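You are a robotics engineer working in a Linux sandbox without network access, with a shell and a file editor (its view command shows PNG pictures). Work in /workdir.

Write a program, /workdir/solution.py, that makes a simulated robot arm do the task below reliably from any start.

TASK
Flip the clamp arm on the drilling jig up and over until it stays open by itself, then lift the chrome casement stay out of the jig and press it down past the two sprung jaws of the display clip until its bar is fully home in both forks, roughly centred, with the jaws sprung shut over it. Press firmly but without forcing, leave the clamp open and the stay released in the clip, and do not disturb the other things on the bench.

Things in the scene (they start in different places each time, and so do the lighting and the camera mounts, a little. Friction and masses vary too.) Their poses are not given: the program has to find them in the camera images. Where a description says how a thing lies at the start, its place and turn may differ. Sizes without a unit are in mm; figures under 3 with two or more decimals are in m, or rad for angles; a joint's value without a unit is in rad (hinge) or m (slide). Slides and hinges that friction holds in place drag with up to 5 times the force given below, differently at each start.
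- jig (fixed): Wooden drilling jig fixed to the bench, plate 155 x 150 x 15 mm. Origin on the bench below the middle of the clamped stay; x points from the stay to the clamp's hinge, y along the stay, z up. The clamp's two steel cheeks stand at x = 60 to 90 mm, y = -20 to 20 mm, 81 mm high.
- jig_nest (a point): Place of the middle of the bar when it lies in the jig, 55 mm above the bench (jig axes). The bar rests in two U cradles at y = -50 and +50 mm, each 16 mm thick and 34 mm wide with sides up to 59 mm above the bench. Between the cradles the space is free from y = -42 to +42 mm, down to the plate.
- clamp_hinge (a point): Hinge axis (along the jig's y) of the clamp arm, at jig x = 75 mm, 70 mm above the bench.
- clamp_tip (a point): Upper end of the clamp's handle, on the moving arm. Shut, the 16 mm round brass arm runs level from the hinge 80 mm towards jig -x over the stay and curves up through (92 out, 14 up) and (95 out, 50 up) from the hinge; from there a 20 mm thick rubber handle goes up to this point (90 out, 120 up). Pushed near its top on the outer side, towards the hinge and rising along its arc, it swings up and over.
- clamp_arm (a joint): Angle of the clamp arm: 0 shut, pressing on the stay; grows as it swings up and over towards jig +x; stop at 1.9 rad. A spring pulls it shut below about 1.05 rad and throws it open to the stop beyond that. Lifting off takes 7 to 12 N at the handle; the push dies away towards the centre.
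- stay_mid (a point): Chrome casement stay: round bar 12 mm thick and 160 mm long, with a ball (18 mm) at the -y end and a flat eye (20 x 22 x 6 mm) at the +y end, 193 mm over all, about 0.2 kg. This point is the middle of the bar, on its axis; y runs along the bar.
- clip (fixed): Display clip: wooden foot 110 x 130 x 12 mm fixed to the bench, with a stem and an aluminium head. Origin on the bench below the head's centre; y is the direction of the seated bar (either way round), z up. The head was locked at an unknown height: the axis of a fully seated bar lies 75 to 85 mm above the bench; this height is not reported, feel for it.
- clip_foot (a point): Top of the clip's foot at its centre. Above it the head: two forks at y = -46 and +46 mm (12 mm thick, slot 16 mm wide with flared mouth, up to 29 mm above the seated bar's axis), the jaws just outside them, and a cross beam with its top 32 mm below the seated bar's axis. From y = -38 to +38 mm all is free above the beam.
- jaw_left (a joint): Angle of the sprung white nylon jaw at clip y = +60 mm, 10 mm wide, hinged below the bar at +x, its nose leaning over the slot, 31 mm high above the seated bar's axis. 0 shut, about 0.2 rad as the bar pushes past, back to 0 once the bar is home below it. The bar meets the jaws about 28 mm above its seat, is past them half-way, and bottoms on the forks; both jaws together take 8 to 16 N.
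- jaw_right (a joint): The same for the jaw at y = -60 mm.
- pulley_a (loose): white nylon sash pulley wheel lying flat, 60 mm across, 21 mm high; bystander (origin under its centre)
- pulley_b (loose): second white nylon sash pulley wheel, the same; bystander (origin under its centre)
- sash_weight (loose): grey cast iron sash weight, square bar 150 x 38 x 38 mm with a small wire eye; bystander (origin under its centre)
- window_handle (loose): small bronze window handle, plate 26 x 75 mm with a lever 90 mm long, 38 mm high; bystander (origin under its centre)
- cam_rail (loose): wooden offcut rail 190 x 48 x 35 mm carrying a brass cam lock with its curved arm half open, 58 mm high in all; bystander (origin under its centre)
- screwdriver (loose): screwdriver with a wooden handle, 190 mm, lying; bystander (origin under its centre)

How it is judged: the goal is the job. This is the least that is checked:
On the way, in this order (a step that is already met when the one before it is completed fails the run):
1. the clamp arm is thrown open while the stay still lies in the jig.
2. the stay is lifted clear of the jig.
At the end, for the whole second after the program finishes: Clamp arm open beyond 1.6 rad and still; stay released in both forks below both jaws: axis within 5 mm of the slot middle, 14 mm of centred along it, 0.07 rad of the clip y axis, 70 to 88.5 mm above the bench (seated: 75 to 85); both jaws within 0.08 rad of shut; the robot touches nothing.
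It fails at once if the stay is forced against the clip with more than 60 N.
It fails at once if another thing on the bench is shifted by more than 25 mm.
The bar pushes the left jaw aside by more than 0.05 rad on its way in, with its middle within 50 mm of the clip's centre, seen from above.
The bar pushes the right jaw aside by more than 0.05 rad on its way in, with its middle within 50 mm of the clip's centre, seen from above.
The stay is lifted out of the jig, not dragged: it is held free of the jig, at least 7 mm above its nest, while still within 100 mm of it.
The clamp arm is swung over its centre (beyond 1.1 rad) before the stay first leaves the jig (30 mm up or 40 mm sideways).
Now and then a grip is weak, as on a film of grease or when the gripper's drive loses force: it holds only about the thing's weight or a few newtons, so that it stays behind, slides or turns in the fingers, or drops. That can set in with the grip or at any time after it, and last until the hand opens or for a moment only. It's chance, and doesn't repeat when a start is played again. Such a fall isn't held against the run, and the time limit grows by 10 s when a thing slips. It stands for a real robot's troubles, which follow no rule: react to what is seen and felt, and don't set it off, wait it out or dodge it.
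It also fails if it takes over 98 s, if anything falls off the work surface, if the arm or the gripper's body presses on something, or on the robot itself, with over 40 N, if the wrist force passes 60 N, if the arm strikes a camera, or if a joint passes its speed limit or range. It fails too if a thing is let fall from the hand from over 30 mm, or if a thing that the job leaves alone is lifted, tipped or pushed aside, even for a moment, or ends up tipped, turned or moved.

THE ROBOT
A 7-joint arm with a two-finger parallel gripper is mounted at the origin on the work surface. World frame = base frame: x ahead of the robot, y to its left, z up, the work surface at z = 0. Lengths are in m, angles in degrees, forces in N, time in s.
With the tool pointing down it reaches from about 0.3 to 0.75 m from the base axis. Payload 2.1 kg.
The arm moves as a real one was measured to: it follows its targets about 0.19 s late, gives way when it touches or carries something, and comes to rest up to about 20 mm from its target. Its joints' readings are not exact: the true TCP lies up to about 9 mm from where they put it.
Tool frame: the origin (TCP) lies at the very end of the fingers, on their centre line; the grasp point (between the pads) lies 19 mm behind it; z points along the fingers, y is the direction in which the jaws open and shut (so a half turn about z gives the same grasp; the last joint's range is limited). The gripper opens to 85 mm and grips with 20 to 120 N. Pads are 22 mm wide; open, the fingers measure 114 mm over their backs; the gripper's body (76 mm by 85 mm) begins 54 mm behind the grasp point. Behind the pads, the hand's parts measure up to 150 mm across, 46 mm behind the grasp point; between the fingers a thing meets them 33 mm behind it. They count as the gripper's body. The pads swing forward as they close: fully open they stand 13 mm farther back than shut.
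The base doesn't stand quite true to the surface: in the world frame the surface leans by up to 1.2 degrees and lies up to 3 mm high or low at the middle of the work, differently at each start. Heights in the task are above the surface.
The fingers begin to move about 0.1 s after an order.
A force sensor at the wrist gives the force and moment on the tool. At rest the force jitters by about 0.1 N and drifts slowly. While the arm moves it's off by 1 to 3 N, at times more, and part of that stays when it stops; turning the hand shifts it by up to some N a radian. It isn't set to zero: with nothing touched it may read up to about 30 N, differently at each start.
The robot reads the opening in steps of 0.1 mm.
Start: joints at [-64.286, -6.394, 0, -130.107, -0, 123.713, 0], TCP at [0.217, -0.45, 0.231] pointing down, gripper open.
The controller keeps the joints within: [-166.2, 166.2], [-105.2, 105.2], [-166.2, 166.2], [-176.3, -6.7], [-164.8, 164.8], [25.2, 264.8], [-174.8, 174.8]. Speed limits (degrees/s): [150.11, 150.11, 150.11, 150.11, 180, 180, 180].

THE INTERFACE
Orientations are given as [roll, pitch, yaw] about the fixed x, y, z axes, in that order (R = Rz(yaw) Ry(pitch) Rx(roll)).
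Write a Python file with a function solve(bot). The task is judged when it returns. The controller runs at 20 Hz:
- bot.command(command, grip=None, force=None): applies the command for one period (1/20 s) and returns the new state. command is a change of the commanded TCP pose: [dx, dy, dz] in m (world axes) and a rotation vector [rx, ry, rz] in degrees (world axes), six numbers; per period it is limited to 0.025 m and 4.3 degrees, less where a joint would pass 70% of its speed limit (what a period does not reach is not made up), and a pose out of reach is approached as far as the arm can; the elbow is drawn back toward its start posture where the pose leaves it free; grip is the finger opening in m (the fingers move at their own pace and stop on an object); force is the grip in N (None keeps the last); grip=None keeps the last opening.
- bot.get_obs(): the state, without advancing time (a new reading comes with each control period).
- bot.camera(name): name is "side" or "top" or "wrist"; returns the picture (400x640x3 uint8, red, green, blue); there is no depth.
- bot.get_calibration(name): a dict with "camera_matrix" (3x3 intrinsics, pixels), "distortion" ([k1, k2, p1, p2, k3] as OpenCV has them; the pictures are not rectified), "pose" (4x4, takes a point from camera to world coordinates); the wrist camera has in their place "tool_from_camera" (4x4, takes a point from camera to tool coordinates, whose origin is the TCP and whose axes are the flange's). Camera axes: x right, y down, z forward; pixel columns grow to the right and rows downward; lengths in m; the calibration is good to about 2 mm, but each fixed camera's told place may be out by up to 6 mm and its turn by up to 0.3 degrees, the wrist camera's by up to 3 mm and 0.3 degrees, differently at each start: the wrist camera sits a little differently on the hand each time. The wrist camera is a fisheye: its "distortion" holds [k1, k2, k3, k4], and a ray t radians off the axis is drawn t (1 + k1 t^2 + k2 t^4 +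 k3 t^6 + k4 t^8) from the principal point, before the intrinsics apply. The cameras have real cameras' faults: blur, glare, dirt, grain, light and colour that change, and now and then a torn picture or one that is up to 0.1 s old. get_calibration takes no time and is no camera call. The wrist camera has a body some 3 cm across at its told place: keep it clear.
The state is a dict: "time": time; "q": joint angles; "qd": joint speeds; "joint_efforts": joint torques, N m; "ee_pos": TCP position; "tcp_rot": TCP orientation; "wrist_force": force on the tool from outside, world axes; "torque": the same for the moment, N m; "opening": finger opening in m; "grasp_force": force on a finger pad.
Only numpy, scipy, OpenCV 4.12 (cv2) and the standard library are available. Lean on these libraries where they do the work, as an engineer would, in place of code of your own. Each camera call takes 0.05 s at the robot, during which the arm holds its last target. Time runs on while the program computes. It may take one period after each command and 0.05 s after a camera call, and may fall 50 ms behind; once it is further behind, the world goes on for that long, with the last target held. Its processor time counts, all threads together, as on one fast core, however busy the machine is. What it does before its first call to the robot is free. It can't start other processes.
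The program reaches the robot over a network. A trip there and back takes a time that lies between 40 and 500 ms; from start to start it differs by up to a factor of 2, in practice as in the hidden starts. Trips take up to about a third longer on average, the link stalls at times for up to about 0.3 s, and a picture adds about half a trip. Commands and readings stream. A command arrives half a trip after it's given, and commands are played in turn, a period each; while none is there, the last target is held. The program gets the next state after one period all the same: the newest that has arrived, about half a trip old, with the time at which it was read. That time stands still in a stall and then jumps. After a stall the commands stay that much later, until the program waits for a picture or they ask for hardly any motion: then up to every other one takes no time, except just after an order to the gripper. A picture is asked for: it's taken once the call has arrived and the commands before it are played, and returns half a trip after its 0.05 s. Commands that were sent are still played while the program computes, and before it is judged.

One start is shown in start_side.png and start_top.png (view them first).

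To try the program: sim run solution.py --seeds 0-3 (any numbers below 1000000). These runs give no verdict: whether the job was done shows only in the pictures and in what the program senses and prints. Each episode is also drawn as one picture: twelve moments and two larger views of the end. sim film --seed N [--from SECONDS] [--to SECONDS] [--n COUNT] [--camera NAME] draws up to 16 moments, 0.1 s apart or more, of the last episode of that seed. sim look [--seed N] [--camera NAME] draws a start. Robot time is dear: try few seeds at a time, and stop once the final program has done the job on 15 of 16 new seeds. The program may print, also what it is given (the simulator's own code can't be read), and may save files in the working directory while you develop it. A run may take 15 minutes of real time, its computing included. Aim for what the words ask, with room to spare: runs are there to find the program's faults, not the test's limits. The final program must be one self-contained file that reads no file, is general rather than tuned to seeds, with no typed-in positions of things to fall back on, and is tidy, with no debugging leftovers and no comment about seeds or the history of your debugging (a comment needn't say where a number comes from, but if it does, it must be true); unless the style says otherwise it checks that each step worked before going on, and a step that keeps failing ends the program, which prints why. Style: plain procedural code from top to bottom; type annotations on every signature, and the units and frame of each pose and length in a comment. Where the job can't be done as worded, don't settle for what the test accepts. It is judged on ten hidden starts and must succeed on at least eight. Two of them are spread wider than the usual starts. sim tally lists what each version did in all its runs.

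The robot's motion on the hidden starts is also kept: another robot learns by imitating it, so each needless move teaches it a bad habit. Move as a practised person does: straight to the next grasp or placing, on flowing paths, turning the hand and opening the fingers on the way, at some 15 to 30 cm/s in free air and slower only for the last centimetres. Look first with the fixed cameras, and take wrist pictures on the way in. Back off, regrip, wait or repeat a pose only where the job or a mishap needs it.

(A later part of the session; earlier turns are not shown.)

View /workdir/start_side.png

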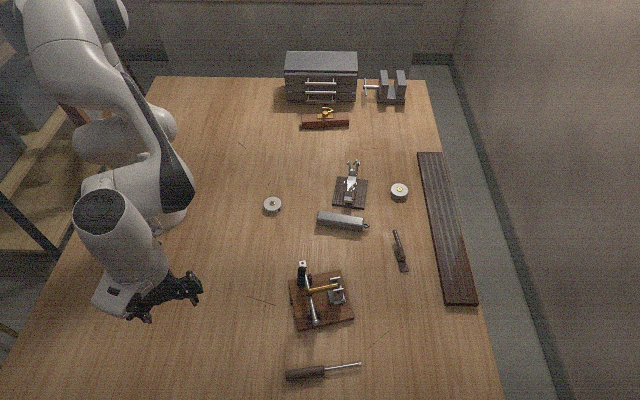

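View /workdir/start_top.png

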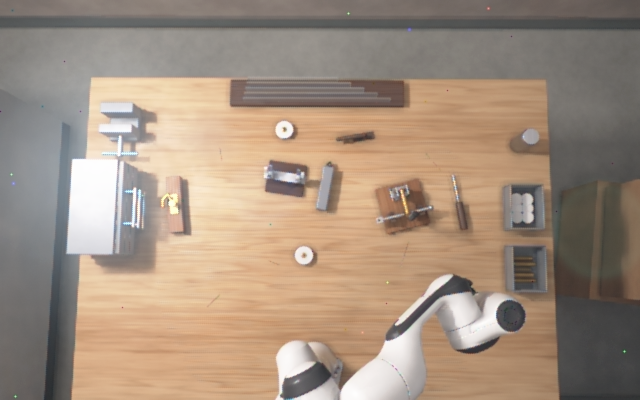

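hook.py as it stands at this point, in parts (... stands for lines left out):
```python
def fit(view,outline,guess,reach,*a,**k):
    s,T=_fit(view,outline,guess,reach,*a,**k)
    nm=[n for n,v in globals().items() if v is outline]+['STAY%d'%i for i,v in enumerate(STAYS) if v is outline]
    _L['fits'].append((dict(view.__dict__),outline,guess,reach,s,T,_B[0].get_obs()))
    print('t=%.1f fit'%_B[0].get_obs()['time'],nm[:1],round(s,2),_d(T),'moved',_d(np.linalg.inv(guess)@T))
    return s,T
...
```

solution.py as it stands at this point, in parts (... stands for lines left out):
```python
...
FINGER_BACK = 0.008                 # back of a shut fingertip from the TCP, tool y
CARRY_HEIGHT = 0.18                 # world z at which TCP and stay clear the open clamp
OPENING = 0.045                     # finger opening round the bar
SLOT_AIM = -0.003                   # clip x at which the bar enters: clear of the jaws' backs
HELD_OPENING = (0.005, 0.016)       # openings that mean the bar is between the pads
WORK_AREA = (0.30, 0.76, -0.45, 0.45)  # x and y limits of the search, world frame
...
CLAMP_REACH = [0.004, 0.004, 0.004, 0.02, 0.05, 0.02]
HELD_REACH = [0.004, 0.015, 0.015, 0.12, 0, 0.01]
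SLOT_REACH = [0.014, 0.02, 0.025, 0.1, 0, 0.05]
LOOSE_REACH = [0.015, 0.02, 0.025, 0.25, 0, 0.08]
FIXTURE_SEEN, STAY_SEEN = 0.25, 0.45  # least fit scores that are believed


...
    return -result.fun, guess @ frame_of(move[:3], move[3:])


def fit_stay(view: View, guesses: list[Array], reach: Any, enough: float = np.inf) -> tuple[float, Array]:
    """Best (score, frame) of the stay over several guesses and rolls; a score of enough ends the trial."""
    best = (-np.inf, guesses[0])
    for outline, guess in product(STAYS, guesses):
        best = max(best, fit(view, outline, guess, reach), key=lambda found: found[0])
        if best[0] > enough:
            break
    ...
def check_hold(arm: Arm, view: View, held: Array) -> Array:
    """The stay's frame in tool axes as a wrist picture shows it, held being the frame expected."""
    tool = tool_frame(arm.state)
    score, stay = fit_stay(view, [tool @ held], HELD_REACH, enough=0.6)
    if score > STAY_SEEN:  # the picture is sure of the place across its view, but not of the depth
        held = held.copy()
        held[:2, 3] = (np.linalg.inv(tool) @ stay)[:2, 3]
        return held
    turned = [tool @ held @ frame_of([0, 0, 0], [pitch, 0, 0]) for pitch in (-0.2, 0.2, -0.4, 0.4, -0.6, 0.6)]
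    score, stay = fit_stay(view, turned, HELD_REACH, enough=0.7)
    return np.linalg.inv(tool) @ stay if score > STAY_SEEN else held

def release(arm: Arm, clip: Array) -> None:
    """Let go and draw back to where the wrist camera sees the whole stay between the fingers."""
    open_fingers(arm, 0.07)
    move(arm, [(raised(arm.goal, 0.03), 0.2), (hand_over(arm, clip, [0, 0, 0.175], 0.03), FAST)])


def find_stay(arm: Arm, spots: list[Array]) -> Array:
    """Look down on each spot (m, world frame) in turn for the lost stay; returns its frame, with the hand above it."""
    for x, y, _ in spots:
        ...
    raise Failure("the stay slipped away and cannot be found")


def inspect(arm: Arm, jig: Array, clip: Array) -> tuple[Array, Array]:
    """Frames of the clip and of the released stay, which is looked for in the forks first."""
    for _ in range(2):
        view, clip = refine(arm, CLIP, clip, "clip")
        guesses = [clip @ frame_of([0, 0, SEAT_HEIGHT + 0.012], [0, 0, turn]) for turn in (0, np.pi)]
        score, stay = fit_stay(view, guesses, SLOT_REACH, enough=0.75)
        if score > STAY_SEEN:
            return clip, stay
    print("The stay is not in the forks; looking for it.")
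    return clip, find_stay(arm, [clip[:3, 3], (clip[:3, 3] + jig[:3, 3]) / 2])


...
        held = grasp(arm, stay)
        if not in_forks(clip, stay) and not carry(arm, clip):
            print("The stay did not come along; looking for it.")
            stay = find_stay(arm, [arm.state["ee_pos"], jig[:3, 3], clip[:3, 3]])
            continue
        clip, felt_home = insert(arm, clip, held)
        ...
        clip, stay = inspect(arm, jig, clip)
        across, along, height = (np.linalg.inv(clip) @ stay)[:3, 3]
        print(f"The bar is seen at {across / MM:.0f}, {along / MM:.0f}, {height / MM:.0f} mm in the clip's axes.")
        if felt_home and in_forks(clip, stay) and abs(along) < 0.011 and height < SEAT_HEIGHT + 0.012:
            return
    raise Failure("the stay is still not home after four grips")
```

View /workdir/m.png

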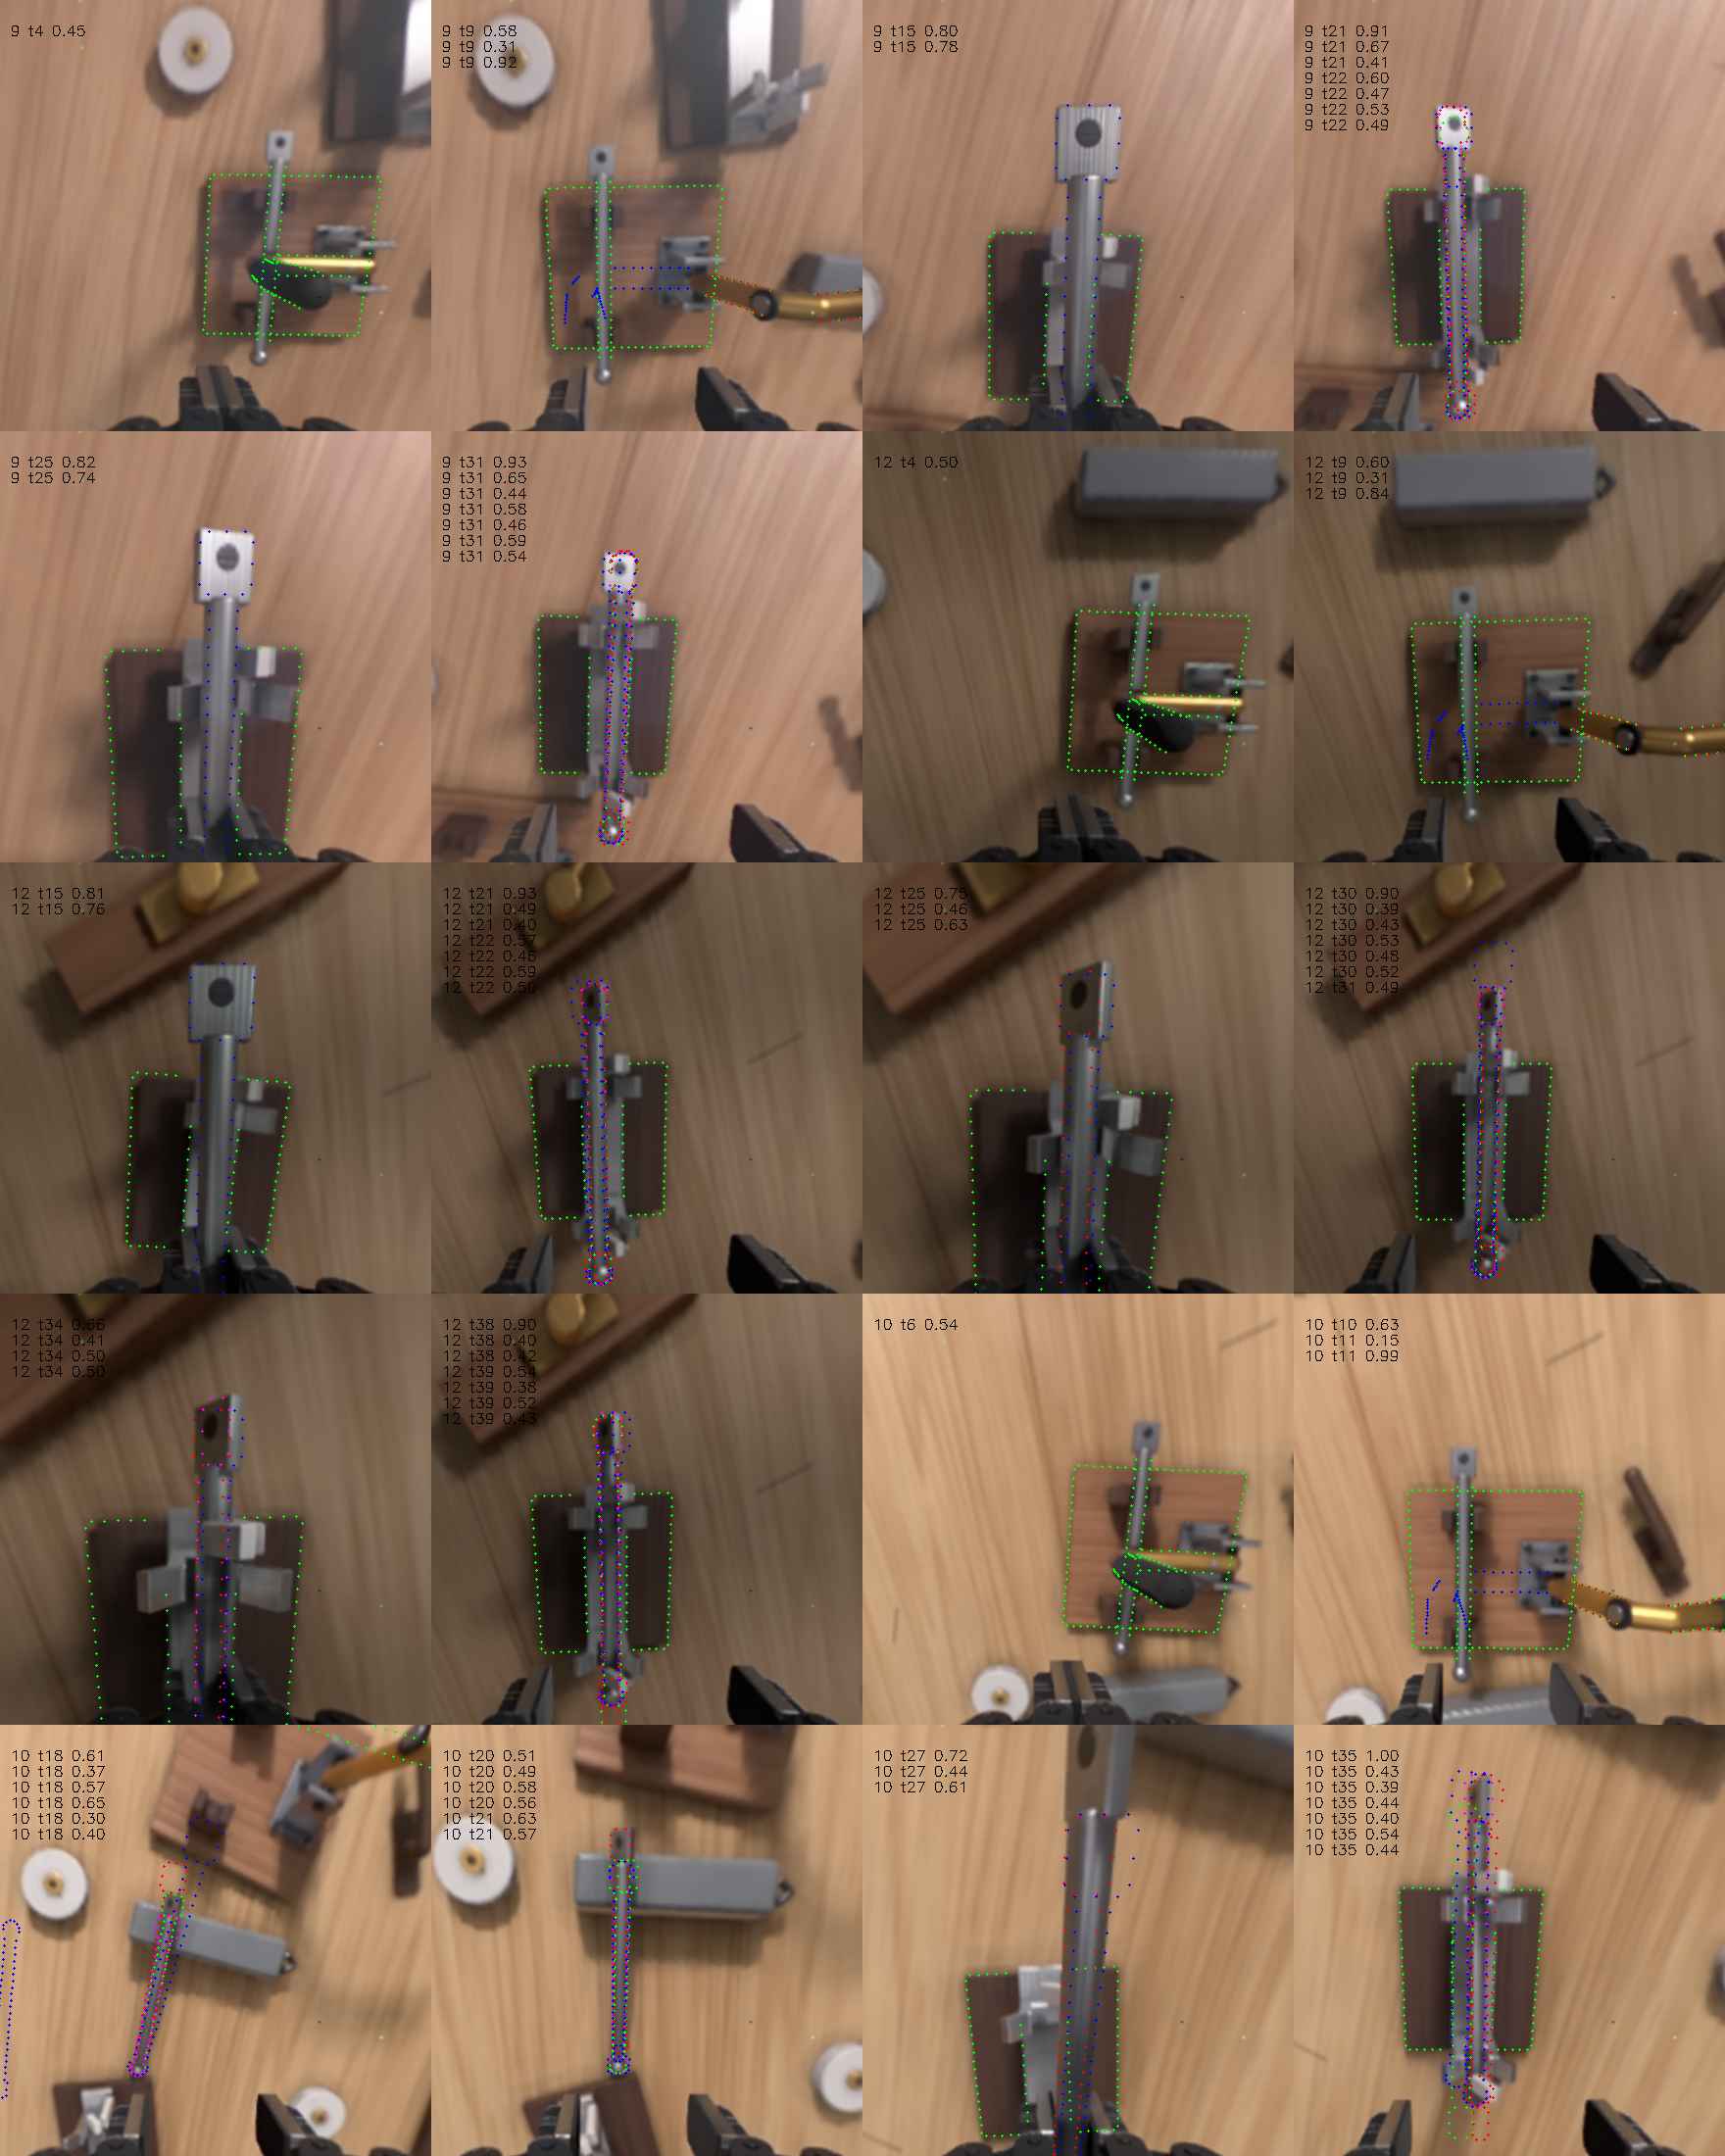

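```bash
cd /workdir; python3 - <<'E'
s=open('solution.py').read()
def rep(a,b):
    global s
    assert a in s,a
    s=s.replace(a,b)
def between(a,b,new):
    global s
    s=s[:s.index(a)]+new+s[s.index(b):]
between("def fit(","def fit_stay(",'''def fit(views: list[View], outline: Array, guess: Array, reach: Any) -> tuple[float, Array]:
    """(score, frame) that best lays an outline on the edges in the pictures.

    reach bounds the shift (m) along and the turn (rad) about each axis of the guessed frame.
    """
    probes = []
    for view in views:
        local = View(view.image, view.valid, view.lens, np.linalg.inv(guess) @ view.frame)
        points, tangents = edge_points(outline, local.frame[:3, 3], 0.005)
        codes = edge_code(project(local, points + 0.005 * tangents) - project(local, points))
        in_sight = float(cv2.remap(view.valid, project(local, points[None]), None, cv2.INTER_NEAREST).sum())
        probes.append((local, points, codes.ravel() / (max(in_sight, 0.6 * len(points)) * len(views))))
    edges = [edge_field(view.image, view.valid, 0.8) for view in views]

    def cost(shares: Array, fields: list[Array]) -> Array:
        """Misfit of each column of moves, given as shares of the reach."""
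        shares = shares.T.reshape(-1, 6)
        moves = shares * reach
        turns = Rotation.from_euler("xyz", moves[:, 3:]).as_matrix().transpose(0, 2, 1)
        total = 0.01 * (shares ** 2).sum(axis=1)
        for (camera, spots, weights), blurred in zip(probes, fields):
            seen = cv2.remap(blurred, project(camera, spots @ turns + moves[:, None, :3]), None, cv2.INTER_LINEAR)
            total -= seen.reshape(len(moves), -1) @ weights
        return total

    best = np.zeros(6)
    for blur, span in ((3.0, 1.0), (1.5, 0.4), (0.6, 0.16)):
        fields = [cv2.GaussianBlur(sharp, (0, 0), blur) for sharp in edges]
        result = differential_evolution(cost, np.c_[best - span, best + span], (fields,), x0=best, popsize=12,
                                        maxiter=25, tol=0, polish=False, vectorized=True, updating="deferred", seed=0)
        best = result.x
    shift = best * reach
    return -result.fun, guess @ frame_of(shift[:3], shift[3:])


''')
rep("def fit_stay(view: View,","def fit_stay(views: list[View],")
rep("fit(view, outline, guess, reach)","fit(views, outline, guess, reach)")
s=s.replace("fit(view, ","fit([view], ").replace("fit_stay(view, ","fit_stay([view], ")
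between("def find_stay(","def inspect(",'''def find_stay(arm: Arm, spots: list[Array], bench: float) -> Array:
    """Frame of the lost stay, with the hand above it, from a look round each spot in turn.

    The spots and the bench's height are in m in the world frame.
    """
    for x, y, _ in spots:
        # The first picture is taken from the robot's side, so that the second one gives depth.
        spot = frame_of([x, y, 0], [0, 0, np.arctan2(y, x)])
        clear = raised(arm.goal, max(CARRY_HEIGHT - arm.goal[2], 0))
        move(arm, [(clear, FAST), (hand_over(arm, spot, [-0.08, 0, 0.25], 0.05), FAST)], grip=WIDE_OPENING)
        first, found = look(arm), []
        for height in (0.008, 0.05, 0.1):
            lift = frame_of([0, 0, bench + height], [0, 0, 0])
            for _, guess in search([first], placed(STAYS[0], lift), (x - 0.18, x + 0.18, y - 0.18, y + 0.18), 0.003,
                                   np.radians(np.arange(0, 360, 4)), 2):
                found.append(fit([first], STAYS[0], guess @ lift, LOOSE_REACH))
        score, stay = max(found, key=lambda candidate: candidate[0])
        if score < STAY_SEEN:
            continue
        close = hand_over(arm, stay, [0, 0, 0], 0.02)
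        move(arm, [(raised(close, 0.21 - close[2]), FAST)])
        views = [first, look(arm)]
        _, stay = fit(views, BAR, stay, AXIS_REACH)
        score, stay = fit_stay(views, [stay, stay @ END_FOR_END], ALONG_REACH)
        if score > STAY_SEEN:
            stay[2, 3] = max(stay[2, 3], bench + 0.009)
            return stay
    raise Failure("the stay slipped away and cannot be found")


''')
rep("(clip[:3, 3] + jig[:3, 3]) / 2])","(clip[:3, 3] + jig[:3, 3]) / 2], clip[2, 3])")
rep("jig[:3, 3], clip[:3, 3]])","jig[:3, 3], clip[:3, 3]], jig[2, 3])")
rep("LOOSE_REACH = [0.015, 0.02, 0.025, 0.25, 0, 0.08]\n","LOOSE_REACH = [0.01, 0.02, 0.02, 0.15, 0, 0.06]\nAXIS_REACH = [0.02, 0, 0.05, 0.45, 0, 0.12]\nALONG_REACH = [0.003, 0.035, 0.008, 0.06, 0, 0.02]\n")
rep("open_fingers(arm, 0.07)","open_fingers(arm, WIDE_OPENING)")
rep("SLOT_AIM = ","WIDE_OPENING = 0.07                 # finger opening to look between the fingers\nSLOT_AIM = ")
rep("enough=0.75","enough=0.62");rep("abs(along) < 0.011","abs(along) < 0.009")
open('solution.py','w').write(s)
h=open('hook.py').read().replace("dict(view.__dict__)","dict(view[-1].__dict__)");open('hook.py','w').write(h)
E
sed -i 's/>0.012)/>0.05)/' sab_drop.py; cp sab_drop.py sab_drop2.py; sed -i 's/>0.05)/>0.012)/' sab_drop.py
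sed 's/np.linalg.norm((o\[.ee_pos.\]-_S\[.held.\])\[:2\])>0.012/(o["ee_pos"]-_S["held"])[2]>0.002/' sab_drop.py > sab_jig.py
SAB=sab_drop.py ./r.sh 10 | grep -v CLAMP; SAB=sab_drop2.py ./r.sh 13 15 | grep -v CLAMP;SAB=sab_jig.py ./r.sh 14 | grep -v CLAMP;  python3 fits.py 10 13 15 14
```

View /workdir/m.png

```text
seed 10: ran (37.23 s, 4.97 s of it while the program computed)
  peaks (forces smoothed over 0.04 s; joint_speed as a share of its limit): {'wrist_N': 23.33, 'joint_speed': 0.37}
  printed:
    t=5.9 fit ['JIG_SHUT'] 0.54 [569.  161.8  -1.   -0.3   0.2 -13.7] moved [  3.5 -11.7  -1.   -0.3   0.2  -1.7]
    t=10.6 fit ['JIG_OPEN'] 0.63 [569.9 159.9  -4.   -0.2  -0.1 -13.7] moved [ 1.3 -1.6 -3.   0.1 -0.4 -0.1]
    The stay did not come along; looking for it.
    t=17.8 fit ['STAY0'] 0.63 [534.5 -53.7   8.6  -1.1   0.   -4.4] moved [-0.5 -0.7  4.6 -1.1  0.  -0.4]
    t=17.9 fit ['STAY0'] 0.38 [ 556.5 -174.1    1.1    0.1    0.  -163.8] moved [-0.   1.2 -3.   0.1  0.   0.2]
    t=18.2 fit ['STAY0'] 0.47 [527.1 -45.4  44.6   2.8   0.  176.6] moved [-0.8 -1.6 -1.4  2.8  0.   0.6]
    t=18.3 fit ['STAY0'] 0.47 [523.4 -82.2  47.7   0.9   0.   -3.8] moved [ 0.4 -2.2  1.7  0.9  0.   0.2]
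    t=18.5 fit ['STAY0'] 0.43 [ 527.  -105.5   91.7    0.5    0.    14. ] moved [ 1.2  1.2 -4.3  0.5  0.   2. ]
    t=18.5 fit ['STAY0'] 0.42 [509.8 -83.9 119.1   0.5   0.    9. ] moved [-1.8 -3.7 23.1  0.5  0.   1. ]
    t=20.3 fit ['BAR'] 0.78 [530.9 -53.1  22.8  10.8   0.1  -1.8] moved [-3.6  0.  14.2 11.9  0.   2.6]
    t=20.4 fit ['STAY0'] 0.59 [530.6 -56.7  22.8  10.9  -0.   -1.4] moved [-0.2 -3.6  0.7  0.1  0.   0.5]
    t=20.5 fit ['STAY0'] 0.47 [531.5 -41.1  23.7 -11.6   0.  178.5] moved [-0.2  3.1 -1.4 -0.8  0.   0.4]
    t=20.7 fit ['STAY1'] 0.58 [530.6 -57.4  23.3  11.9  -0.   -1.4] moved [-0.2 -4.1  1.3  1.   0.   0.4]
    t=20.9 fit ['STAY1'] 0.55 [531.4 -40.9  23.6 -12.   -0.  178.3] moved [-0.1  2.9 -1.5 -1.2  0.   0.2]
    t=20.9 fit ['STAY2'] 0.56 [531.  -60.6  19.1  12.5  -0.1  -1.2] moved [ 0.3 -8.1 -2.2  1.7  0.   0.6]
    t=21.1 fit ['STAY2'] 0.59 [531.5 -40.9  23.2 -12.4  -0.  178.4] moved [-0.2  2.9 -1.9 -1.5  0.   0.2]
    t=26.2 fit ['CLIP'] 0.78 [ 495.7 -187.3   -5.4   -0.     0.1   14.3] moved [-5.1 16.1 -5.4 -0.   0.1  2.3]
    t=26.2 fit ['STAY0'] 0.32 [ 501.4 -193.8  147.5  -14.9   -0.6 -169.2] moved [ -2.6  -4.5 -13.1  -3.4   0.   -0. ]
    t=26.3 fit ['STAY1'] 0.34 [ 501.4 -193.7  147.2  -15.1   -0.6 -169.2] moved [ -2.7  -4.6 -13.3  -3.5   0.   -0. ]
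    t=26.3 fit ['STAY2'] 0.35 [ 501.4 -193.8  147.4  -15.    -0.6 -169.2] moved [ -2.6  -4.5 -13.2  -3.4   0.   -0. ]
    t=26.4 fit ['STAY0'] 0.32 [ 499.3 -188.8  145.3  -27.4   -0.6 -169.1] moved [ -1.6  -5.9 -17.8  -4.4   0.    0.1]
    t=26.5 fit ['STAY0'] 0.3 [ 502.4 -195.   148.9   -5.8   -0.6 -169.3] moved [ -3.4  -5.7 -10.5  -5.7   0.   -0.1]
    t=26.6 fit ['STAY0'] 0.34 [ 497.3 -185.4  143.2  -34.2   -0.7 -169.3] moved [ -0.2  -4.1 -22.4   0.3   0.   -0.1]
    t=26.8 fit ['STAY0'] 0.33 [ 499.5 -197.8  160.4   14.4   -0.6 -169.1] moved [ 0.1 -3.3  1.7  3.   0.   0.1]
    t=26.9 fit ['STAY0'] 0.32 [ 495.1 -179.4  150.1  -45.7   -0.5 -169.1] moved [  0.9  -8.9 -22.5   0.2  -0.    0.1]
    t=27.0 fit ['STAY0'] 0.33 [ 499.4 -192.5  161.5   23.    -0.6 -169.3] moved [-0.8 -7.2  5.3  0.2  0.  -0.1]
    t=27.1 fit ['STAY1'] 0.34 [ 499.7 -191.3  144.3  -27.6   -0.6 -169.2] moved [ -1.4  -3.2 -17.7  -4.6   0.   -0. ]
    t=27.1 fit ['STAY1'] 0.33 [ 503.2 -199.6  149.8   -3.7   -0.6 -169.5] moved [-3.3 -1.  -9.5 -3.6  0.  -0.3]
    t=27.2 fit ['STAY1'] 0.34 [ 496.6 -186.8  147.4  -33.7   -0.7 -169.3] moved [  0.8  -5.5 -18.2   0.8   0.   -0.2]
    t=27.2 fit ['STAY1'] 0.35 [ 499.4 -197.4  161.5   15.3   -0.6 -169.1] moved [ 0.1 -3.4  2.8  3.9  0.   0.1]
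    t=27.3 fit ['STAY1'] 0.34 [ 495.2 -179.3  150.3  -45.9   -0.5 -169.1] moved [  0.8  -9.1 -22.4   0.1   0.    0.1]
    t=27.4 fit ['STAY1'] 0.35 [ 499.5 -192.6  161.2   22.8   -0.6 -169.2] moved [-0.9 -7.2  5.  -0.   0.   0. ]
    t=27.5 fit ['STAY2'] 0.35 [ 499.7 -189.2  145.2  -26.4   -0.6 -169.1] moved [ -1.9  -5.4 -17.7  -3.4   0.    0.1]
    t=27.6 fit ['STAY2'] 0.34 [ 503.3 -199.7  149.6   -4.    -0.6 -169.4] moved [-3.4 -0.9 -9.7 -3.8  0.  -0.2]
    t=27.7 fit ['STAY2'] 0.37 [ 497.5 -185.6  142.7  -33.7   -0.7 -169.3] moved [ -0.4  -3.6 -22.7   0.8   0.   -0.1]
    t=27.8 fit ['STAY2'] 0.36 [ 500.4 -196.6  150.2   15.    -0.6 -169.2] moved [-1.1 -6.2 -8.1  3.7  0.  -0. ]
    t=27.9 fit ['STAY2'] 0.35 [ 495.2 -179.8  150.2  -45.4   -0.6 -169.2] moved [  0.8  -8.7 -22.2   0.6   0.    0. ]
    t=27.9 fit ['STAY2'] 0.36 [ 499.5 -192.3  161.9   23.4   -0.6 -169.2] moved [-0.9 -7.2  5.7  0.6  0.  -0. ]
    The press ended with the fingertips at 64 mm and the bar at 76 mm.
    t=35.3 fit ['CLIP'] 0.94 [ 502.8 -218.9   -5.2    0.1    0.6   14.4] moved [ -0.9 -32.3   0.1   0.1   0.4   0.1]
    t=35.4 fit ['STAY0'] 0.48 [ 504.7 -207.9   78.6   -7.9    0.6   16.5] moved [ 3.7 10.3 -8.1 -8.   0.   2.1]
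    t=35.4 fit ['STAY0'] 0.49 [ 501.1 -193.9   81.9   -0.4   -0.6 -163.7] moved [ -3.6 -24.7  -4.8  -0.3   0.    2. ]
    t=35.5 fit ['STAY1'] 0.52 [ 504.8 -210.3   81.1   -3.3    0.6   17. ] moved [ 3.2  7.9 -5.7 -3.4  0.   2.6]
    t=35.6 fit ['STAY1'] 0.49 [ 500.9 -193.6   82.    -0.3   -0.6 -163.7] moved [ -3.6 -25.1  -4.7  -0.2   0.    1.9]
    t=35.7 fit ['STAY2'] 0.49 [ 506.4 -211.3   84.4    0.5    0.6   15.5] moved [ 4.4  6.7 -2.3  0.4  0.   1.1]
    t=35.8 fit ['STAY2'] 0.48 [ 497.9 -198.7  105.2    3.8   -0.6 -164.8] moved [  0.9 -21.   18.4   3.9   0.    0.8]
    The bar is seen at 3, 8, 86 mm in the clip's axes.
    Done: the clamp is open and the stay is home.
seed 10 drawn, picture: /workdir/pics/film_35_10.png
seed 13: ran (46.18 s, 5.72 s of it while the program computed)
  peaks (forces smoothed over 0.04 s; joint_speed as a share of its limit): {'wrist_N': 23.11, 'joint_speed': 0.4}
  printed:
    t=4.2 fit ['JIG_SHUT'] 0.51 [ 559.2 -174.1   -3.2   -1.2   -0.    -9.9] moved [ 4.1 -7.8 -3.2 -1.2 -0.  -3.9]
    t=9.1 fit ['JIG_OPEN'] 0.63 [ 558.1 -175.    -5.6   -1.3   -0.   -10.1] moved [-1.  -1.  -2.4 -0.2 -0.  -0.2]
    The stay did not come along; looking for it.
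    t=17.2 fit ['STAY0'] 0.74 [525.9  84.6   7.8  -0.9   0.  -22.7] moved [ 0.6 -1.6  5.4 -0.9  0.   1.3]
    t=17.3 fit ['STAY0'] 0.44 [ 375.    92.5   -1.9   -0.     0.  -179.1] moved [ 0.9  5.8 -4.3 -0.   0.   0.9]
    t=17.6 fit ['STAY0'] 0.7 [524.4  85.9  18.9  -7.7   0.  -23.8] moved [  6.   12.1 -25.5  -7.7   0.    0.2]
    t=17.8 fit ['STAY0'] 0.5 [526.3  93.9  32.9   1.9   0.  156.3] moved [ -3.   13.3 -11.5   1.9   0.    0.3]
    t=18.1 fit ['STAY0'] 0.48 [509.5  81.6  77.4   0.2   0.  156. ] moved [ -1.2  -8.5 -17.1   0.2   0.    0. ]
    t=18.1 fit ['STAY0'] 0.38 [ 390.3  114.3   82.8   -2.2    0.  -178.6] moved [  3.7   2.  -11.6  -2.2   0.    1.4]
    t=20.4 fit ['BAR'] 0.81 [529.4  82.8 -13.3  -1.8  -0.  -23.8] moved [  4.    0.  -21.   -0.9   0.   -1. ]
    t=20.5 fit ['STAY0'] 0.61 [528.8  85.9  -5.    0.2   0.  -23. ] moved [-1.9  2.4  8.4  1.9 -0.   0.8]
    t=20.7 fit ['STAY0'] 0.44 [534.2  96.9  -5.5   1.5   0.  156.5] moved [ 1.3  0.4  8.3 -0.3  0.   0.3]
    t=20.8 fit ['STAY1'] 0.55 [529.5  86.   -5.6   0.4  -0.  -23.4] moved [-1.2  2.8  7.7  2.2  0.   0.4]
    t=21.0 fit ['STAY1'] 0.51 [536.9 101.4 -12.7   0.5   0.  156.2] moved [ 0.6 -5.   1.2 -1.2  0.   0. ]
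    t=21.1 fit ['STAY2'] 0.59 [523.4  69.7 -18.8  -0.6  -0.  -23.9] moved [ -0.2 -14.2  -6.    1.2   0.   -0.2]
    t=21.3 fit ['STAY2'] 0.59 [537.3 101.9 -13.1   1.4   0.  156.4] moved [ 0.5 -5.6  0.8 -0.3  0.   0.2]
    The stay did not come along; looking for it.
    t=28.7 fit ['STAY0'] 0.74 [546.3  84.2   8.4  -2.3   0.  -23.7] moved [-1.6 -2.4  6.  -2.3  0.   0.3]
    t=28.9 fit ['STAY0'] 0.44 [ 376.7   94.2    3.9    0.2    0.  -178.9] moved [1.  0.5 1.5 0.2 0.  1.1]
    t=29.3 fit ['STAY0'] 0.71 [536.4  81.8  30.8  -4.3   0.  -25.3] moved [  3.1   6.9 -13.6  -4.3   0.   -1.3]
    t=29.4 fit ['STAY0'] 0.43 [ 382.4  102.    36.7   -1.3    0.  -179.1] moved [ 1.3  4.6 -7.7 -1.3  0.   0.9]
    t=29.7 fit ['STAY0'] 0.54 [518.7  74.9  79.2  -8.1   0.  -26.5] moved [  2.5   9.  -15.2  -8.1   0.   -2.5]
    t=29.8 fit ['STAY0'] 0.39 [ 390.1  119.7   83.8   -1.6    0.  -178.2] moved [  2.6  -1.  -10.6  -1.6   0.    1.8]
    t=32.0 fit ['BAR'] 0.8 [548.6  82.9   2.4  -3.1  -0.  -24.7] moved [ 2.6  0.  -6.  -0.8  0.  -1. ]
    t=32.1 fit ['STAY0'] 0.68 [546.4  83.3   8.6  -2.8  -0.  -24. ] moved [-2.2 -0.8  6.2  0.3  0.   0.7]
    t=32.2 fit ['STAY0'] 0.46 [554.1  97.5   5.3   2.1   0.1 155. ] moved [ 1.1 -0.4  3.7 -1.1  0.  -0.3]
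    t=32.3 fit ['STAY1'] 0.63 [546.6  83.2   9.1  -2.5  -0.  -24.2] moved [-1.9 -0.9  6.7  0.6  0.   0.5]
    t=32.4 fit ['STAY1'] 0.53 [554.5  97.9   4.4   2.1   0.  155.1] moved [ 0.9 -1.   2.9 -1.   0.  -0.2]
    t=32.4 fit ['STAY2'] 0.59 [547.7  81.7   8.   -1.1  -0.1 -25.2] moved [-0.4 -1.7  5.5  2.   0.  -0.5]
    t=32.6 fit ['STAY2'] 0.6 [555.4  98.9   3.8   1.9   0.1 155. ] moved [ 0.5 -2.3  2.3 -1.3  0.  -0.3]
    t=38.2 fit ['CLIP'] 0.91 [520.  238.1  -0.2   0.4  -0.4 -19.3] moved [10.  -5.1 -0.2  0.4 -0.4 -1.3]
    t=38.2 fit ['STAY0'] 0.78 [510.6 244.8 146.7  -3.5   0.5 -18.8] moved [ 1.9  2.9 -3.1 -0.6  0.  -0.1]
    The press ended with the fingertips at 71 mm and the bar at 78 mm.
    t=44.4 fit ['CLIP'] 0.97 [518.9 237.3   1.5   0.2  -0.4 -19.7] moved [-0.7 -1.1  1.7 -0.2 -0.  -0.4]
    t=44.5 fit ['STAY0'] 0.6 [522.1 239.6  79.8  -4.3  -0.4 -19.5] moved [  2.7   3.5 -13.8  -4.5   0.    0.1]
    t=44.5 fit ['STAY0'] 0.42 [529.9 253.6  79.5   0.2   0.4 161.3] moved [ -5.3 -19.4 -14.1   0.4   0.    0.9]
    t=44.6 fit ['STAY1'] 0.52 [522.3 239.2  79.4  -4.   -0.4 -20. ] moved [  3.    3.2 -14.2  -4.2   0.   -0.4]
    t=44.6 fit ['STAY1'] 0.42 [526.3 251.9  83.6  -3.8   0.4 160.7] moved [ -2.5 -16.5 -10.1  -3.6   0.    0.4]
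    t=44.7 fit ['STAY2'] 0.43 [527.1 250.6 110.4   2.9  -0.4 -19.4] moved [ 3.9 15.7 16.8  2.7  0.   0.3]
    t=44.7 fit ['STAY2'] 0.45 [526.9 251.9  81.9  -4.5   0.4 160.9] moved [ -3.  -16.8 -11.8  -4.3   0.    0.6]
    The bar is seen at 3, 3, 78 mm in the clip's axes.
    Done: the clamp is open and the stay is home.
seed 13 drawn, picture: /workdir/pics/film_36_13.png
seed 15: ran (33.58 s, 3.42 s of it while the program computed)
  peaks (forces smoothed over 0.04 s; joint_speed as a share of its limit): {'wrist_N': 22.48, 'joint_speed': 0.31}
  printed:
    t=6.0 fit ['JIG_SHUT'] 0.47 [458.5 257.1   9.4   0.1  -0.6 -18.2] moved [  6.4 -11.5   9.4   0.1  -0.6  -0.2]
    t=10.8 fit ['JIG_OPEN'] 0.62 [456.7 258.9   3.6   0.2  -0.4 -18.4] moved [-2.4  1.1 -5.8  0.1  0.2 -0.2]
    The stay did not come along; looking for it.
    t=17.1 fit ['STAY0'] 0.78 [456.9  29.7   7.7   0.6   0.   19. ] moved [ 0.  -1.  -3.9  0.6  0.  -1. ]
    t=17.2 fit ['STAY0'] 0.4 [596.3 -22.7   7.6  -5.2   0.  -73.8] moved [ 2.7 10.5 -4.  -5.2  0.  -1.8]
    t=17.5 fit ['STAY0'] 0.72 [454.1  28.5  22.7   6.9   0.   20.3] moved [  4.7   2.4 -30.8   6.9   0.    0.3]
    t=17.6 fit ['STAY0'] 0.48 [ 442.4   39.    59.5    0.2    0.  -161.2] moved [-5.7 21.9  5.9  0.2  0.  -1.2]
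    t=17.9 fit ['STAY0'] 0.5 [438.   20.2  77.4  -6.2   0.   13.3] moved [  3.7   3.7 -26.2  -6.2   0.   -2.7]
    t=18.0 fit ['STAY0'] 0.47 [ 433.7   35.7   77.   -11.2    0.  -163.6] moved [ -5.4  18.2 -26.5 -11.2   0.    0.4]
    t=19.8 fit ['BAR'] 0.83 [457.6  30.    1.7   4.7  -0.   19.1] moved [ 0.7 -0.  -6.   4.1  0.   0.1]
    t=19.9 fit ['STAY0'] 0.77 [457.5  29.9   5.4   1.2   0.   18.8] moved [-0.1  0.3  3.6 -3.5  0.  -0.3]
    t=20.0 fit ['STAY0'] 0.49 [ 451.1   45.1    9.3   -3.2   -0.1 -161.6] moved [ 1.2 -2.   6.2  1.4  0.  -0.6]
    t=20.1 fit ['STAY1'] 0.69 [457.   29.6   7.9   2.2  -0.   19.1] moved [-0.7  0.4  6.2 -2.4  0.   0.1]
    t=20.2 fit ['STAY1'] 0.56 [ 451.5   45.8    7.5   -3.    -0.  -160.9] moved [ 0.5 -2.4  4.4  1.7  0.  -0. ]
    t=20.4 fit ['STAY2'] 0.59 [456.1  29.3   7.3   1.6  -0.1  20. ] moved [-1.7  0.3  5.6 -3.   0.   0.9]
    t=20.5 fit ['STAY2'] 0.62 [ 451.7   46.5    6.2   -3.3    0.  -160.6] moved [ 0.2 -2.9  3.1  1.3  0.   0.3]
    t=25.5 fit ['CLIP'] 0.81 [ 423.1 -178.     3.6    0.2    0.5   -4.9] moved [-0.5 -4.1  3.6  0.2  0.5  1.1]
    t=25.6 fit ['STAY0'] 0.72 [ 418.7 -163.4  144.9   -2.5    0.1   -5.3] moved [ -2.4   5.6 -13.3  -4.4  -0.   -0.1]
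    The press ended with the fingertips at 67 mm and the bar at 80 mm.
    t=31.6 fit ['CLIP'] 0.94 [ 421.1 -181.8    3.1    0.1    1.2   -5.7] moved [-1.7 -3.9 -0.5 -0.1  0.6 -0.8]
    t=31.7 fit ['STAY0'] 0.61 [ 424.6 -181.1   79.    -4.6    1.2   -5.8] moved [  1.9   1.2 -16.   -4.7   0.   -0. ]
    t=31.8 fit ['STAY0'] 0.43 [ 429.9 -164.5   75.8    1.3   -1.2  174.4] moved [ -5.6 -18.2 -19.1   1.4   0.    0.1]
    t=31.8 fit ['STAY1'] 0.52 [ 425.2 -181.    78.9   -4.8    1.2   -6.5] moved [  2.4   1.4 -16.1  -4.9   0.   -0.8]
    t=31.9 fit ['STAY1'] 0.44 [ 427.2 -166.    77.6   -0.6   -1.2  173.4] moved [ -2.9 -16.4 -17.4  -0.5   0.   -0.9]
    t=32.1 fit ['STAY2'] 0.45 [ 427.3 -169.9  110.     2.3    1.2   -5.6] moved [ 2.8 12.6 14.9  2.2  0.   0.1]
    t=32.2 fit ['STAY2'] 0.48 [ 425.1 -177.5  103.5   -2.1   -1.2  175.5] moved [-1.4 -4.8  8.4 -2.   0.   1.2]
    The bar is seen at 2, 1, 76 mm in the clip's axes.
    Done: the clamp is open and the stay is home.
seed 15 drawn, picture: /workdir/pics/film_37_15.png
seed 14: ran (35.04 s, 3.58 s of it while the program computed)
  peaks (forces smoothed over 0.04 s; joint_speed as a share of its limit): {'wrist_N': 30.84, 'joint_speed': 0.42}
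  printed:
    t=4.3 fit ['JIG_SHUT'] 0.46 [ 625.5 -178.4    0.9   -1.2   -0.2   15. ] moved [ -2.4 -12.3   0.9  -1.2  -0.2  -3. ]
    t=9.1 fit ['JIG_OPEN'] 0.53 [ 626.6 -179.8   -2.5   -1.3   -0.7   14.8] moved [ 0.7 -1.5 -3.4 -0.1 -0.4 -0.3]
    The stay did not come along; looking for it.
    t=16.1 fit ['STAY0'] 0.62 [ 641.9 -157.2   11.9    2.1    0.    16.6] moved [-0.7 -1.7  6.3  2.1  0.   0.6]
    t=16.1 fit ['STAY0'] 0.49 [ 578.2 -206.8  -19.2   -2.     0.  -164.1] moved [  0.2  -2.6 -24.7  -2.    0.   -0.1]
    t=16.6 fit ['STAY0'] 0.66 [ 631.3 -164.3   66.7   -6.4    0.    14.9] moved [-4.6  1.3 19.2 -6.4  0.  -1.1]
    t=16.6 fit ['STAY0'] 0.42 [ 578.2 -210.7   22.1   -1.7    0.  -165.9] moved [ -0.7   4.8 -25.5  -1.7   0.   -1.9]
    t=16.9 fit ['STAY0'] 0.65 [ 630.6 -166.    72.    -1.2    0.    16. ] moved [  4.5   3.2 -25.5  -1.2   0.   -0. ]
    t=17.0 fit ['STAY0'] 0.4 [ 792.4 -159.6  102.5    4.1    0.   178.7] moved [ 2.7 -4.7  5.   4.1  0.  -1.3]
    t=19.2 fit ['BAR'] 0.8 [ 633.6 -164.7   57.7    2.5    0.2   16.5] moved [ 2.1 -0.  -9.1  9.   0.   1.7]
    t=19.4 fit ['STAY0'] 0.64 [ 632.5 -165.2   63.4   -1.     0.2   16.1] moved [-1.2  0.1  5.7 -3.6  0.  -0.4]
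    t=19.4 fit ['STAY0'] 0.49 [ 630.  -155.6   63.7   -1.6   -0.2 -163.5] moved [ 0.9  4.9  5.5  0.9  0.  -0. ]
    t=19.6 fit ['STAY1'] 0.57 [ 633.4 -165.6   63.8    0.8    0.2   15.9] moved [-0.5 -0.5  6.2 -1.7 -0.  -0.6]
    t=19.7 fit ['STAY1'] 0.55 [ 629.6 -155.2   63.    -1.7   -0.2 -163.8] moved [ 1.1  4.5  4.8  0.9  0.  -0.3]
    t=19.9 fit ['STAY2'] 0.56 [ 638.4 -180.1   52.5    3.9    0.2   16.6] moved [  0.2 -16.3  -4.4   1.4   0.    0.1]
    t=20.1 fit ['STAY2'] 0.58 [ 630.6 -154.5   60.1   -2.1   -0.2 -163.3] moved [0.  4.2 1.9 0.5 0.  0.1]
    t=26.4 fit ['CLIP'] 0.79 [606.1 234.2   5.4   0.2   0.6   8.6] moved [ 9.3 -8.8  5.4  0.2  0.6  2.6]
    t=26.5 fit ['STAY0'] 0.73 [592.4 244.  146.7   2.2   0.3   7. ] moved [  1.7   4.1 -11.9   3.2   0.   -0.2]
    The press ended with the fingertips at 60 mm and the bar at 71 mm.
    t=33.1 fit ['CLIP'] 0.94 [606.4 232.5   2.9   0.2   0.6   8.4] moved [-0.  -1.7 -2.5 -0.  -0.  -0.2]
    t=33.2 fit ['STAY0'] 0.58 [608.9 232.2  81.6  -5.8   0.6   8.4] moved [  1.7  -0.3 -13.2  -6.   -0.   -0. ]
    t=33.2 fit ['STAY0'] 0.39 [ 607.2  245.7   81.6   -1.6   -0.6 -170.5] moved [ -2.  -13.2 -13.3  -1.4   0.    1. ]
    t=33.3 fit ['STAY1'] 0.52 [609.1 232.2  82.8  -4.7   0.6   7.6] moved [  1.8  -0.5 -12.1  -4.9   0.   -0.8]
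    t=33.4 fit ['STAY1'] 0.43 [ 607.8  243.7   74.6    0.3   -0.6 -172. ] moved [ -2.3 -11.2 -20.3   0.5   0.   -0.4]
    t=33.5 fit ['STAY2'] 0.48 [611.2 228.   85.7   2.1   0.6   6.7] moved [ 3.4 -4.8 -9.2  1.9  0.  -1.7]
    t=33.6 fit ['STAY2'] 0.46 [ 607.   245.6   83.4   -2.6   -0.6 -170.8] moved [ -1.8 -13.1 -11.5  -2.4   0.    0.8]
    The bar is seen at 2, -0, 79 mm in the clip's axes.
    Done: the clamp is open and the stay is home.
seed 14 drawn, picture: /workdir/pics/film_38_14.png
```

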